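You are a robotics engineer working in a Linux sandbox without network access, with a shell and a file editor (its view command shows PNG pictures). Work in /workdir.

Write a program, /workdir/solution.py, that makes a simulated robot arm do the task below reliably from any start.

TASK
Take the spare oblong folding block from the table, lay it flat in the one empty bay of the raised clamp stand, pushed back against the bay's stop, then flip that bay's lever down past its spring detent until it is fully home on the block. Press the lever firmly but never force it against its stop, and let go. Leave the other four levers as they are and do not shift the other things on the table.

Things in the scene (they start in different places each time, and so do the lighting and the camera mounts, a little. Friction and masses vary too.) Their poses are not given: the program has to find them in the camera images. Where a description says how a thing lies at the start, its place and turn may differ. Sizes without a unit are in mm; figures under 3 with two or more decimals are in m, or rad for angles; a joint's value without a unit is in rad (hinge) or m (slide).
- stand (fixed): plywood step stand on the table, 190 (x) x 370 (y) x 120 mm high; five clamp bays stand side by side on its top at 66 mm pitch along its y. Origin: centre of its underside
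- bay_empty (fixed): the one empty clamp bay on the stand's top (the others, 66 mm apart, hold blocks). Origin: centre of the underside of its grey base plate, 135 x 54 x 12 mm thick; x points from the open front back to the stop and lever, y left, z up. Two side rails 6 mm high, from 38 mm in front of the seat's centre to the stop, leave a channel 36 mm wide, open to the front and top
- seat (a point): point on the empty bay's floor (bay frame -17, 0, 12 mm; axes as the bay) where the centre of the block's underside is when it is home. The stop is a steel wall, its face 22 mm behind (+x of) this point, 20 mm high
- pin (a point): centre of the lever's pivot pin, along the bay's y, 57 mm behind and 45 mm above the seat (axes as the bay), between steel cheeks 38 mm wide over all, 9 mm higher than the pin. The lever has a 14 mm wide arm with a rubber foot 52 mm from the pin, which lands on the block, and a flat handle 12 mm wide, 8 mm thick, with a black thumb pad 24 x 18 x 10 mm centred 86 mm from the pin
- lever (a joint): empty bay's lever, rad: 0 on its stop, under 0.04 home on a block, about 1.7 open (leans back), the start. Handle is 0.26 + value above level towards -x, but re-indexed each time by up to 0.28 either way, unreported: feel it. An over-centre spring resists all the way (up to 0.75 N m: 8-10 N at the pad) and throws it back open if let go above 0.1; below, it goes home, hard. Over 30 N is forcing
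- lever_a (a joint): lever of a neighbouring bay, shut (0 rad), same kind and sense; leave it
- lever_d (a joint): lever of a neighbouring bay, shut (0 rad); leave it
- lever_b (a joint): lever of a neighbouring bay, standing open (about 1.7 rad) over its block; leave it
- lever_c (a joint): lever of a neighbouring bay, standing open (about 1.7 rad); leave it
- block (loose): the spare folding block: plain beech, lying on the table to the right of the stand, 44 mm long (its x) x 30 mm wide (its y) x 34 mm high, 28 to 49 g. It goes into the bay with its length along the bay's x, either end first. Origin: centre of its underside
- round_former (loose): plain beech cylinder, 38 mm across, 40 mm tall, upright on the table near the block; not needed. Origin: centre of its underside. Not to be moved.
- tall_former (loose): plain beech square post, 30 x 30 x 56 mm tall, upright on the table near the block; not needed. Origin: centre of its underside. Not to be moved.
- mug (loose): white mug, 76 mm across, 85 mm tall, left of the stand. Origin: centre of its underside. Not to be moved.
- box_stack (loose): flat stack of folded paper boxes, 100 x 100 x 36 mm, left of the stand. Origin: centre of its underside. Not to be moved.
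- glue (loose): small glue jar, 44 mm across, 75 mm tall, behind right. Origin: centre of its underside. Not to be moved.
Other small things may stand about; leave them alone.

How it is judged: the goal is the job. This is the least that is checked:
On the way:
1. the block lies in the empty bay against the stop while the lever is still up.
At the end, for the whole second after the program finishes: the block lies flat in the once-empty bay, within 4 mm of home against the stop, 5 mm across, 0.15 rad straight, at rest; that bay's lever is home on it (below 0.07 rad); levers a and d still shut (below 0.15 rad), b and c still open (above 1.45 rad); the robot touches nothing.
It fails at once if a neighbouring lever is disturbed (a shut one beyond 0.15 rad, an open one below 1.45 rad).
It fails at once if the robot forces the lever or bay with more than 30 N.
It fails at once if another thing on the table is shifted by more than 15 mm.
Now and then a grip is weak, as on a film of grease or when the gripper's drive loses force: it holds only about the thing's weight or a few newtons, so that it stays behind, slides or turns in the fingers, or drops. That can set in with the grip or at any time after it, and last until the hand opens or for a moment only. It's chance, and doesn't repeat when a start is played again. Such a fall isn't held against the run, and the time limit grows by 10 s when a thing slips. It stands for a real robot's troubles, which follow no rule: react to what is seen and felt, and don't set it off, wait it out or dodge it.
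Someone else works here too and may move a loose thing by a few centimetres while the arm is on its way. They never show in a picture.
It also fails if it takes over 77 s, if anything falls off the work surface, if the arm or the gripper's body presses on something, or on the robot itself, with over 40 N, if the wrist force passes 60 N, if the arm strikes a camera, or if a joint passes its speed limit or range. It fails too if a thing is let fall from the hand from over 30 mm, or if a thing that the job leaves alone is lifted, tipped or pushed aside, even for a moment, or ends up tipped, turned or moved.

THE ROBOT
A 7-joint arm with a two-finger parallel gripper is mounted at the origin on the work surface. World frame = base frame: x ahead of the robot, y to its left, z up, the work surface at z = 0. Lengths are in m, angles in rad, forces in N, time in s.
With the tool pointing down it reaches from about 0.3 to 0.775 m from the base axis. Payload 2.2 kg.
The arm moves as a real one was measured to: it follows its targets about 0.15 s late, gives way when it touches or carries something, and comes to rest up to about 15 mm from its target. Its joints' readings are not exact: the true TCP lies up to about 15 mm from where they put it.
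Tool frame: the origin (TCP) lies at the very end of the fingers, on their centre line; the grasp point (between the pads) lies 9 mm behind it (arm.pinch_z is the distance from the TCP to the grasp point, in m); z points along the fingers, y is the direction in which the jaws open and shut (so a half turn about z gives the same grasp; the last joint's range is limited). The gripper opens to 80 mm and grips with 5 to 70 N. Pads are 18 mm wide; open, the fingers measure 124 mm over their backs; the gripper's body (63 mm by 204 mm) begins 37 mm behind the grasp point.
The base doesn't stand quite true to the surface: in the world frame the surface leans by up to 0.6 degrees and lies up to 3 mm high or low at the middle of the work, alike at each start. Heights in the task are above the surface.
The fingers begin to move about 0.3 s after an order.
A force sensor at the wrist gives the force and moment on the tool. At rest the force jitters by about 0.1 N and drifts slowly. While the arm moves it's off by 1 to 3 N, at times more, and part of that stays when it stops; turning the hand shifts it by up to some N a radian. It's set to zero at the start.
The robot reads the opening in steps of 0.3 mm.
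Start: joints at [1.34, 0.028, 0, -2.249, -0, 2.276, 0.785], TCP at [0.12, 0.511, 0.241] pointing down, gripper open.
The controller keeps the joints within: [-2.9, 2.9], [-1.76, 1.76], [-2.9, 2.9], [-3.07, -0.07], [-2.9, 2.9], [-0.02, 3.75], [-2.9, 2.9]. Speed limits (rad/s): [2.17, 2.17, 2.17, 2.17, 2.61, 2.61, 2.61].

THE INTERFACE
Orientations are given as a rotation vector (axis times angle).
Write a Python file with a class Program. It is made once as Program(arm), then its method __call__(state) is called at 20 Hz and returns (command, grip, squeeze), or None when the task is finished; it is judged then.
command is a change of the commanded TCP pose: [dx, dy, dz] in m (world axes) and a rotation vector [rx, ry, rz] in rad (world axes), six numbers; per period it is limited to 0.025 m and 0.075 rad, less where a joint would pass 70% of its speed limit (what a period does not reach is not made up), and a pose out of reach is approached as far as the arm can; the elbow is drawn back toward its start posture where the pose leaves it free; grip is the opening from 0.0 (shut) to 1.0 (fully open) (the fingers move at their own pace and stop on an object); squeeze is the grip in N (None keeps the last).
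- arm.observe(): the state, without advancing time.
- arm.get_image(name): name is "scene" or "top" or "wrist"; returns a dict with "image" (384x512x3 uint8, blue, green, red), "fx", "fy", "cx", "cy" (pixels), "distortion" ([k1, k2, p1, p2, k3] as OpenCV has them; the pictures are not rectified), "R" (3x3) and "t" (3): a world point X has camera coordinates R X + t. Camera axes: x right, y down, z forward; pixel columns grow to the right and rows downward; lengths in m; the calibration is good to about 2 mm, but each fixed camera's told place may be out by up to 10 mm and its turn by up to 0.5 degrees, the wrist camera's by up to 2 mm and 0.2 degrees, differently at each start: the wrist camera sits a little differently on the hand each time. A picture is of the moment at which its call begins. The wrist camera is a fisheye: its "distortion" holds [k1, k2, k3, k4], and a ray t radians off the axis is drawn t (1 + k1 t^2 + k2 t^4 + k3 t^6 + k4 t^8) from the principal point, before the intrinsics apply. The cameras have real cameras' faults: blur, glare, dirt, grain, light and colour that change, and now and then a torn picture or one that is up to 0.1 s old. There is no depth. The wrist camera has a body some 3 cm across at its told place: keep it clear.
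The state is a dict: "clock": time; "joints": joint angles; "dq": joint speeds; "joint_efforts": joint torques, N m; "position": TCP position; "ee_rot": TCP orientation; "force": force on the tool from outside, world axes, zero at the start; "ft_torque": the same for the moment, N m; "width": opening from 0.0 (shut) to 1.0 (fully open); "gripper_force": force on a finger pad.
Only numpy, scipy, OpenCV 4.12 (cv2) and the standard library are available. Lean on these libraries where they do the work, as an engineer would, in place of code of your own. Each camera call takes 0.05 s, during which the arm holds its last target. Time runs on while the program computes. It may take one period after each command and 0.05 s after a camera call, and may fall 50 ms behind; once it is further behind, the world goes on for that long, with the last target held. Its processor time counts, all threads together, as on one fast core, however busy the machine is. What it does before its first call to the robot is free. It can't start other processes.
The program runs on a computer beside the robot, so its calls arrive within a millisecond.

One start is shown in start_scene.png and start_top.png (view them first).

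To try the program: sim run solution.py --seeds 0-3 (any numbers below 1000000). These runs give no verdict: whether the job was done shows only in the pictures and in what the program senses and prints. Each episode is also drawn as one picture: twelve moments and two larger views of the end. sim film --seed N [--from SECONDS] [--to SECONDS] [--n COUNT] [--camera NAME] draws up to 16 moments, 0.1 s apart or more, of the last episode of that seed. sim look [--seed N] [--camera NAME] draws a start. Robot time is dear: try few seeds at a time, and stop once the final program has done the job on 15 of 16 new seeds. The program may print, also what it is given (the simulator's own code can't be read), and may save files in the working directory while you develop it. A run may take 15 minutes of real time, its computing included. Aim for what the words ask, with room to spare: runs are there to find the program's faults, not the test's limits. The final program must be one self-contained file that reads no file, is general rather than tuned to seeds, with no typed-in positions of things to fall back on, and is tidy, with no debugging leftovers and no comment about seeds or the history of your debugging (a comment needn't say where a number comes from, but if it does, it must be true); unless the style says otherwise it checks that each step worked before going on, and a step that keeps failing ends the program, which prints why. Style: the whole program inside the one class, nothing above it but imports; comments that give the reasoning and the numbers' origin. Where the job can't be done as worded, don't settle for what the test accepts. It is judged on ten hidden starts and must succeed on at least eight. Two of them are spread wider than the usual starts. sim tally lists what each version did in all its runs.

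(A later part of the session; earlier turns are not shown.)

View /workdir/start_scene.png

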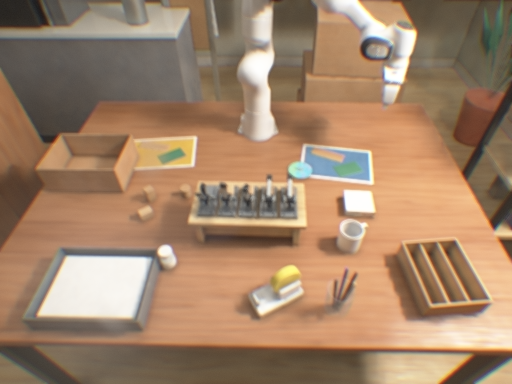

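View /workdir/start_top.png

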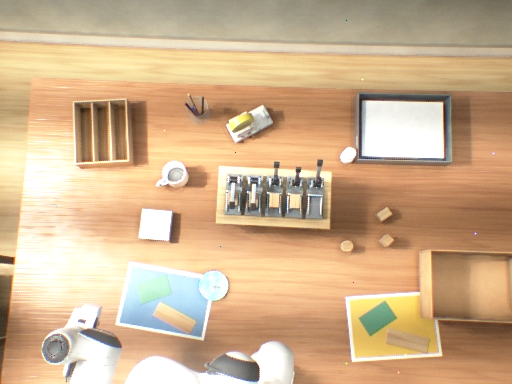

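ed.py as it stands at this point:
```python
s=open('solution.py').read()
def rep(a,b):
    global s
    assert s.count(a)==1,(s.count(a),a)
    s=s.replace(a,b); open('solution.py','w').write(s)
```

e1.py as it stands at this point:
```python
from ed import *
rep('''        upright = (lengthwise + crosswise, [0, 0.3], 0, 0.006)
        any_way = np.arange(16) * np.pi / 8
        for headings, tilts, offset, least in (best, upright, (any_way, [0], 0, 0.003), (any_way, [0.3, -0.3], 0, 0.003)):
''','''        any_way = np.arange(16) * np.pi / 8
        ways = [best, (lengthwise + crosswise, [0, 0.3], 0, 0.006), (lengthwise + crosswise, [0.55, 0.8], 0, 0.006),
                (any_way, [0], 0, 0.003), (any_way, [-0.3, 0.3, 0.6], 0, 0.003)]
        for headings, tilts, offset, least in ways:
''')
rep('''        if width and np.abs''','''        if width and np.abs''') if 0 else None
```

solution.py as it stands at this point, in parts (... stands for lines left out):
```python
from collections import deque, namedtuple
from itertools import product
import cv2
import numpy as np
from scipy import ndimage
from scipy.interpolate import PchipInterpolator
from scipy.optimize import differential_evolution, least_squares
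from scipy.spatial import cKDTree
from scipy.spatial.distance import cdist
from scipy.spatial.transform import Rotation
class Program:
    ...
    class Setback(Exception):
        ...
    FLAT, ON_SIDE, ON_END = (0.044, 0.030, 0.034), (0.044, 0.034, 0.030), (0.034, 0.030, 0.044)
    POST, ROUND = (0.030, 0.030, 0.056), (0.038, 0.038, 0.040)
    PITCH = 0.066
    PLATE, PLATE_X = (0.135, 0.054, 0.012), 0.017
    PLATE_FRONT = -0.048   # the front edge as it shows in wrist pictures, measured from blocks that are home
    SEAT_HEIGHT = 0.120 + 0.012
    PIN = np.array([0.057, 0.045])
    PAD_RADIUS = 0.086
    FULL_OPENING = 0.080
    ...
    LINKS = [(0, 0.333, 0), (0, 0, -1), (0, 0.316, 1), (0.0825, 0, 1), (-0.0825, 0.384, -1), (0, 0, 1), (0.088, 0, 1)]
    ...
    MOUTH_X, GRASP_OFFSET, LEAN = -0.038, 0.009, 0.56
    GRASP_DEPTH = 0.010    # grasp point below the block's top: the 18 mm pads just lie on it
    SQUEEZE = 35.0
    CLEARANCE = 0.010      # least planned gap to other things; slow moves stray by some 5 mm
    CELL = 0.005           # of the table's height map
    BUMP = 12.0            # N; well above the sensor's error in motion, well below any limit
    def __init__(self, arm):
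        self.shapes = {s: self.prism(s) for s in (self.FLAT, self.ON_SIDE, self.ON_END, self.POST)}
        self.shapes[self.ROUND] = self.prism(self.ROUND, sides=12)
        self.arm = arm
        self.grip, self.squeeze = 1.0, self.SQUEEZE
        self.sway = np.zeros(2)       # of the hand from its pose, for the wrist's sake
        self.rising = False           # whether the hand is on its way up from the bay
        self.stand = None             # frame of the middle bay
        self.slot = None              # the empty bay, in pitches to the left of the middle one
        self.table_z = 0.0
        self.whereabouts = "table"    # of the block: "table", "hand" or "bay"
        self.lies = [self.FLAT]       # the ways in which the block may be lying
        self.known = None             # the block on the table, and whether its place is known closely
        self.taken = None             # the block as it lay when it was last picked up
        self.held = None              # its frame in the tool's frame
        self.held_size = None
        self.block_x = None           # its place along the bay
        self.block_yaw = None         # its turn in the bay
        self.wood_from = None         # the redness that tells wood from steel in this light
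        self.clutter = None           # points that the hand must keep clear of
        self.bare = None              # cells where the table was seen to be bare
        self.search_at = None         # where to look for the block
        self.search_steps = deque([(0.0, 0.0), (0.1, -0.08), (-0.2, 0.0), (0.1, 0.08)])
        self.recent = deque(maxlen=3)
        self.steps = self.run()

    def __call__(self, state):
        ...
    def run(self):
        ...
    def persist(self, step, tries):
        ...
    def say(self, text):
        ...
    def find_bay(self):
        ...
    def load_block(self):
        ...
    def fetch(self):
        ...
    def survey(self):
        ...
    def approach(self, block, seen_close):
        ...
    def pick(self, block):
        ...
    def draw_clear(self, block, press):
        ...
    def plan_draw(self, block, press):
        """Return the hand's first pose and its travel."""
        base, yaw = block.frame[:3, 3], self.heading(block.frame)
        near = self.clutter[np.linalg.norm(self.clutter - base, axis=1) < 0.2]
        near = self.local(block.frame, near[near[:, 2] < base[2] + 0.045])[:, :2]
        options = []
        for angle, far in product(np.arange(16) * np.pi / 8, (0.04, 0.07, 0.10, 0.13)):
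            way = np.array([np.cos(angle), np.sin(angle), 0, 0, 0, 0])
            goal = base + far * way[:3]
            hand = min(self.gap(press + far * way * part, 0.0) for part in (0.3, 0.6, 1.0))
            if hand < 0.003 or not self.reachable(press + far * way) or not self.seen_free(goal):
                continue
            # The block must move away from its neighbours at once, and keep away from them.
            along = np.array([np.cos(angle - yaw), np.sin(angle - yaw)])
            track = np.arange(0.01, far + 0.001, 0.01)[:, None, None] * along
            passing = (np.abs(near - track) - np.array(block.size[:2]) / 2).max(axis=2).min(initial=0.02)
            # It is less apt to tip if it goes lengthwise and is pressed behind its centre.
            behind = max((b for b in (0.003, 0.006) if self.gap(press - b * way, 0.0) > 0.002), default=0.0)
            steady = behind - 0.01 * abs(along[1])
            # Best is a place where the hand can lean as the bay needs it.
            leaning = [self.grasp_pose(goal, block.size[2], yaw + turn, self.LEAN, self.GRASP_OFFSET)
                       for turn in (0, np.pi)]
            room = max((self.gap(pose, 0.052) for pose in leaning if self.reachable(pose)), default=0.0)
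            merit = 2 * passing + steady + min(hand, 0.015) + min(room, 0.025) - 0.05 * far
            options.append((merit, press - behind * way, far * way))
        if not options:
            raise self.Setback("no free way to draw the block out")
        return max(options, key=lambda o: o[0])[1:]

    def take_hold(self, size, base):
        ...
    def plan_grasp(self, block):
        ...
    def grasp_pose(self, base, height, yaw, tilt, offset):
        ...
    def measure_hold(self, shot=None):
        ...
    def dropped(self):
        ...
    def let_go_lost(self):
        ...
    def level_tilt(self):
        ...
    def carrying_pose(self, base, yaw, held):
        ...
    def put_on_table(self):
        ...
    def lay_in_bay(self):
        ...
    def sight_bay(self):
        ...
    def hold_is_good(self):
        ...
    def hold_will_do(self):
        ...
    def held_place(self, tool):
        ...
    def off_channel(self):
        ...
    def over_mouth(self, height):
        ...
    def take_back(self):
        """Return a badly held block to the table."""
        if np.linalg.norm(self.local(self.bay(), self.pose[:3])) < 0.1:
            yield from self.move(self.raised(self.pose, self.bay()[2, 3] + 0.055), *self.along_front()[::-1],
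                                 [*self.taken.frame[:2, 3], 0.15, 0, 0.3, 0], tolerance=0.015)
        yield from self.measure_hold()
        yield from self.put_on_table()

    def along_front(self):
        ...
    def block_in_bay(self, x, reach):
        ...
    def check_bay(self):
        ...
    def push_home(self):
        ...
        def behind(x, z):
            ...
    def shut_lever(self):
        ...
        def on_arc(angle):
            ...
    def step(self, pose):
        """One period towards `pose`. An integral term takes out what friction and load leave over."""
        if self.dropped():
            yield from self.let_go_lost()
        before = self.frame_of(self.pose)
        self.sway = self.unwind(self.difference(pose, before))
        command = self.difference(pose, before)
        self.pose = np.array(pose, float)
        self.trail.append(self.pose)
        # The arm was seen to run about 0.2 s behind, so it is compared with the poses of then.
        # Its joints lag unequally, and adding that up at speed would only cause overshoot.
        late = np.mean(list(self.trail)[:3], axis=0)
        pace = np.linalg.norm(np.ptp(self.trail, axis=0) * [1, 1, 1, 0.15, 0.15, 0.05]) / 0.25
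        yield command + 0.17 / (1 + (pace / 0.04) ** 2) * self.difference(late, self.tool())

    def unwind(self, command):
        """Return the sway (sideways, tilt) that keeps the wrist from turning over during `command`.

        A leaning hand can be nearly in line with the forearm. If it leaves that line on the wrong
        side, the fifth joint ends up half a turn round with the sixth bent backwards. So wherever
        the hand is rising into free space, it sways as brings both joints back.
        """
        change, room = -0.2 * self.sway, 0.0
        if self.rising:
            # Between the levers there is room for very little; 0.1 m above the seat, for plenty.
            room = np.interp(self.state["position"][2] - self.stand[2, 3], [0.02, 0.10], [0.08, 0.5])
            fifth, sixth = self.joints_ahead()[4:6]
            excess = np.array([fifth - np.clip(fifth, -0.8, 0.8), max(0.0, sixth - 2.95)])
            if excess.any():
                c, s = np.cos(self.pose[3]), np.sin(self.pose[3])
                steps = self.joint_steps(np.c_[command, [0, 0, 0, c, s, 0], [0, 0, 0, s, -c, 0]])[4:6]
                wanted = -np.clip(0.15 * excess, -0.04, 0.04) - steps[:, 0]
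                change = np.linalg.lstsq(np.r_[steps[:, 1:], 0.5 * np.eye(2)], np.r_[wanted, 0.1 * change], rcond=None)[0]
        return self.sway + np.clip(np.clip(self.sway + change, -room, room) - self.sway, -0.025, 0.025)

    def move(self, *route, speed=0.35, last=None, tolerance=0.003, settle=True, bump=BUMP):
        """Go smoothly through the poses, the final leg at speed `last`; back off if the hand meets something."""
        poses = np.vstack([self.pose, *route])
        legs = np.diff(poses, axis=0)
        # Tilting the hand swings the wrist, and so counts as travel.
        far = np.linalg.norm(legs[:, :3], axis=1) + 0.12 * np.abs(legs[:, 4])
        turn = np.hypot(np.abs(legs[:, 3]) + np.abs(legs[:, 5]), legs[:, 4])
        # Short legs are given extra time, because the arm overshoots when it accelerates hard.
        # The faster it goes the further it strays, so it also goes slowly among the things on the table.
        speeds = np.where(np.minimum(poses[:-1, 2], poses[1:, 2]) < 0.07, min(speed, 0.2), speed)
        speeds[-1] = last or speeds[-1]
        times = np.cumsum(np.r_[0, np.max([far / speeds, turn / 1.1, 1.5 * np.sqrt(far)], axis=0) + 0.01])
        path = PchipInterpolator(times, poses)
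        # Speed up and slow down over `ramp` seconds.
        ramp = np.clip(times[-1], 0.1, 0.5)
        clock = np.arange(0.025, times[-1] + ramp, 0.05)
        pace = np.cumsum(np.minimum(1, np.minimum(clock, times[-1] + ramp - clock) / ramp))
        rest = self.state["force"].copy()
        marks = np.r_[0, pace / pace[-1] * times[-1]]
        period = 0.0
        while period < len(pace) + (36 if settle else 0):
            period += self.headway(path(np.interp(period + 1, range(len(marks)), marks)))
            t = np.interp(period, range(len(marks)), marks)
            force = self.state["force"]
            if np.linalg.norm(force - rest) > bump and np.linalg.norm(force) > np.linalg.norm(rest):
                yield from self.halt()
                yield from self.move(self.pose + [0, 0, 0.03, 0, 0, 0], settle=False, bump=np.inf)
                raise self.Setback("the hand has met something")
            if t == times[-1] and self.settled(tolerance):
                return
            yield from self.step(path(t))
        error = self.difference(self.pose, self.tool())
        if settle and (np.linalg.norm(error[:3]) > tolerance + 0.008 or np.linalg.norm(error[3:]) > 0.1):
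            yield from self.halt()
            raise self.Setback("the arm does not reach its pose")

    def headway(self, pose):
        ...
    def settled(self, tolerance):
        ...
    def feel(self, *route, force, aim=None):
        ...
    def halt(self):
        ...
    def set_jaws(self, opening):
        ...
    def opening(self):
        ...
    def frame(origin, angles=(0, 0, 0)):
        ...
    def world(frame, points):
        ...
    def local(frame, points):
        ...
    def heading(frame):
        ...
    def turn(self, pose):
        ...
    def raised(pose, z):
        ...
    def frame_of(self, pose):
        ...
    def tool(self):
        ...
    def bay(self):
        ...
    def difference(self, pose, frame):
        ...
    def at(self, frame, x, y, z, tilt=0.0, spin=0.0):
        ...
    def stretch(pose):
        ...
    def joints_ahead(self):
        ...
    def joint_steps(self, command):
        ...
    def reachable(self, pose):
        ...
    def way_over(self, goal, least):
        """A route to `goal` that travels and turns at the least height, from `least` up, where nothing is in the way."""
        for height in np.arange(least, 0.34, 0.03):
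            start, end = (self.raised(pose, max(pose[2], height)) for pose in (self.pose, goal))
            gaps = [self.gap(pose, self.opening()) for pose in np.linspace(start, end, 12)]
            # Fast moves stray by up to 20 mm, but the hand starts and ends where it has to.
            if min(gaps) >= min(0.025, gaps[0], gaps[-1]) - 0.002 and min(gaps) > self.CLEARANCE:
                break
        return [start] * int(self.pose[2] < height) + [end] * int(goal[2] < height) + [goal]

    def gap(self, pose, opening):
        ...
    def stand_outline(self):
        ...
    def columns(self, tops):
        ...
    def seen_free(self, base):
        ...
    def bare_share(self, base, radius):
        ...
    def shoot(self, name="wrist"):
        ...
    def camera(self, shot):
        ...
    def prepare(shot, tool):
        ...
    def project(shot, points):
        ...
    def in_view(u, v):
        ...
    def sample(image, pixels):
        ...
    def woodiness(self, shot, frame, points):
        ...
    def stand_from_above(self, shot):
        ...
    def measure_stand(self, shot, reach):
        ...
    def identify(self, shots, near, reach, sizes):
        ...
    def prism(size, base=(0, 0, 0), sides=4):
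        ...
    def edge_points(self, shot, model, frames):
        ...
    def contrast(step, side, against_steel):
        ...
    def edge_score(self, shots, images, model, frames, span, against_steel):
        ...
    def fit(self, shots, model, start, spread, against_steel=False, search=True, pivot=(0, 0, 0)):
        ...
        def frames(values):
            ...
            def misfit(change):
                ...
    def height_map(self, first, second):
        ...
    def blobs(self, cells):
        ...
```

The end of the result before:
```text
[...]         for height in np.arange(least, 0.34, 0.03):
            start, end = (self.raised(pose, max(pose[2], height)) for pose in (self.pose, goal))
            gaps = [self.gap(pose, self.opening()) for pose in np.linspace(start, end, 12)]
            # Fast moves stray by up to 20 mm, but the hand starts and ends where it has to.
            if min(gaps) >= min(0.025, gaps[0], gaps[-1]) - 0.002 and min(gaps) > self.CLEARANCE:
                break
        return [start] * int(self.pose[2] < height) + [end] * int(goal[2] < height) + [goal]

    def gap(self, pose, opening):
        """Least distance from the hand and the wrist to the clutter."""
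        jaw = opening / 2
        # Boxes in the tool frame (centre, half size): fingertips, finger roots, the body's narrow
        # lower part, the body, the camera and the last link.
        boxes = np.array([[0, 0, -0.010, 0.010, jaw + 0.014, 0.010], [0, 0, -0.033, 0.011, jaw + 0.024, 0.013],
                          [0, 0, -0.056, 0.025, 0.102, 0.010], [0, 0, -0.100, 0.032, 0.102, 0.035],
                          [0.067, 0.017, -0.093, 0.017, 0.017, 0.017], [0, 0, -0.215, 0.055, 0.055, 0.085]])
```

```bash
cd /workdir && cat > e1.py <<'EOF'
from ed import *
rep('''*self.along_front()[::-1],
                                 [*self.taken.frame[:2, 3], 0.15, 0, 0.3, 0], tolerance=0.015)
''','''*self.along_front()[::-1],
                                 tolerance=0.015)
''')
rep('''So wherever
        the hand is rising into free space, it sways as brings both joints back.''','''So as
        the hand rises from the bay, it sways in whichever way brings both joints back.''')
rep('''                change = np.linalg.lstsq(np.r_[steps[:, 1:], 0.5 * np.eye(2)], np.r_[wanted, 0.1 * change], rcond=None)[0]
''','''                damped = np.r_[steps[:, 1:], 0.5 * np.eye(2)]
                change = np.linalg.lstsq(damped, np.r_[wanted, 0.1 * change], rcond=None)[0]
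''')
rep('''"""A route to `goal` that travels and turns at the least height, from `least` up, where nothing is in the way."""''',
'''"""A route to `goal` that travels and turns at the lowest clear height from `least` up."""''')
rep('''            merit = 2 * passing''','''            # All merits are lengths; 20 mm more of travel costs as much as 1 mm less of room.
            merit = 2 * passing''')
rep('''        self.trail.append(self.pose)
        # The arm was''','''        self.trail.append(self.pose)
        # The arm was''')
rep('''        self.recent = deque(maxlen=3)
''','''        self.recent = deque(maxlen=3)
        self.state = self.pose = self.trail = self.hand_in_camera = None    # set when the run begins
''')
rep('''        rest = self.state["force"].copy()
        marks = np.r_[0, pace / pace[-1] * times[-1]]
        period = 0.0
''','''        marks = np.r_[0, pace / pace[-1] * times[-1]]
        rest, period = self.state["force"].copy(), 0.0
''')
EOF
python e1.py; awk 'length>120{print FNR": "length}' solution.py; sim run solution.py --seeds 24-27
```

```text
seed 24: ran (56.52 s, 2.22 s of it while the program computed)
  peaks (forces smoothed over 0.04 s; joint_speed as a share of its limit): {'wrist_N': 13.09, 'joint_speed': 0.61}; upsets: ['block was moved 35 mm at 8.9 s']
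  printed:
    [  3.3 s] the empty bay is number 5 from the left
    [ 17.4 s] putting the block down to take a better hold
    [ 45.9 s] the block is home (-0.5 mm along, -3.8 mm across, -0.02 rad)
    [ 55.2 s] done: the block is home and the lever is shut on it
seed 25: ran (57.0 s, 2.45 s of it while the program computed)
  peaks (forces smoothed over 0.04 s; joint_speed as a share of its limit): {'wrist_N': 11.84, 'joint_speed': 0.7}
  printed:
    [  3.7 s] the empty bay is number 2 from the left
    [ 15.2 s] drawing the block into the open
    [ 46.9 s] the block is home (+0.6 mm along, +2.9 mm across, -0.00 rad)
    [ 55.7 s] done: the block is home and the lever is shut on it
seed 26: ran (48.29 s, 1.74 s of it while the program computed)
  peaks (forces smoothed over 0.04 s; joint_speed as a share of its limit): {'wrist_N': 12.81, 'joint_speed': 0.58}
  printed:
    [  3.3 s] the empty bay is number 2 from the left
    [ 37.8 s] the block is home (-0.1 mm along, +2.3 mm across, -0.00 rad)
    [ 47.0 s] done: the block is home and the lever is shut on it
seed 27: ran (59.95 s, 2.0 s of it while the program computed)
  peaks (forces smoothed over 0.04 s; joint_speed as a share of its limit): {'wrist_N': 13.86, 'joint_speed': 0.67}; upsets: ['block was moved 32 mm at 9.4 s']
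  printed:
    [  3.5 s] the empty bay is number 1 from the left
    [ 17.2 s] putting the block down to take a better hold
    [ 48.1 s] the block is home (-0.8 mm along, +3.2 mm across, +0.03 rad)
    [ 58.6 s] done: the block is home and the lever is shut on it
seed 24 drawn, picture: /workdir/pics/film_68_24.png
seed 25 drawn, picture: /workdir/pics/film_68_25.png
seed 26 drawn, picture: /workdir/pics/film_68_26.png
seed 27 drawn, picture: /workdir/pics/film_68_27.png
4 run
```

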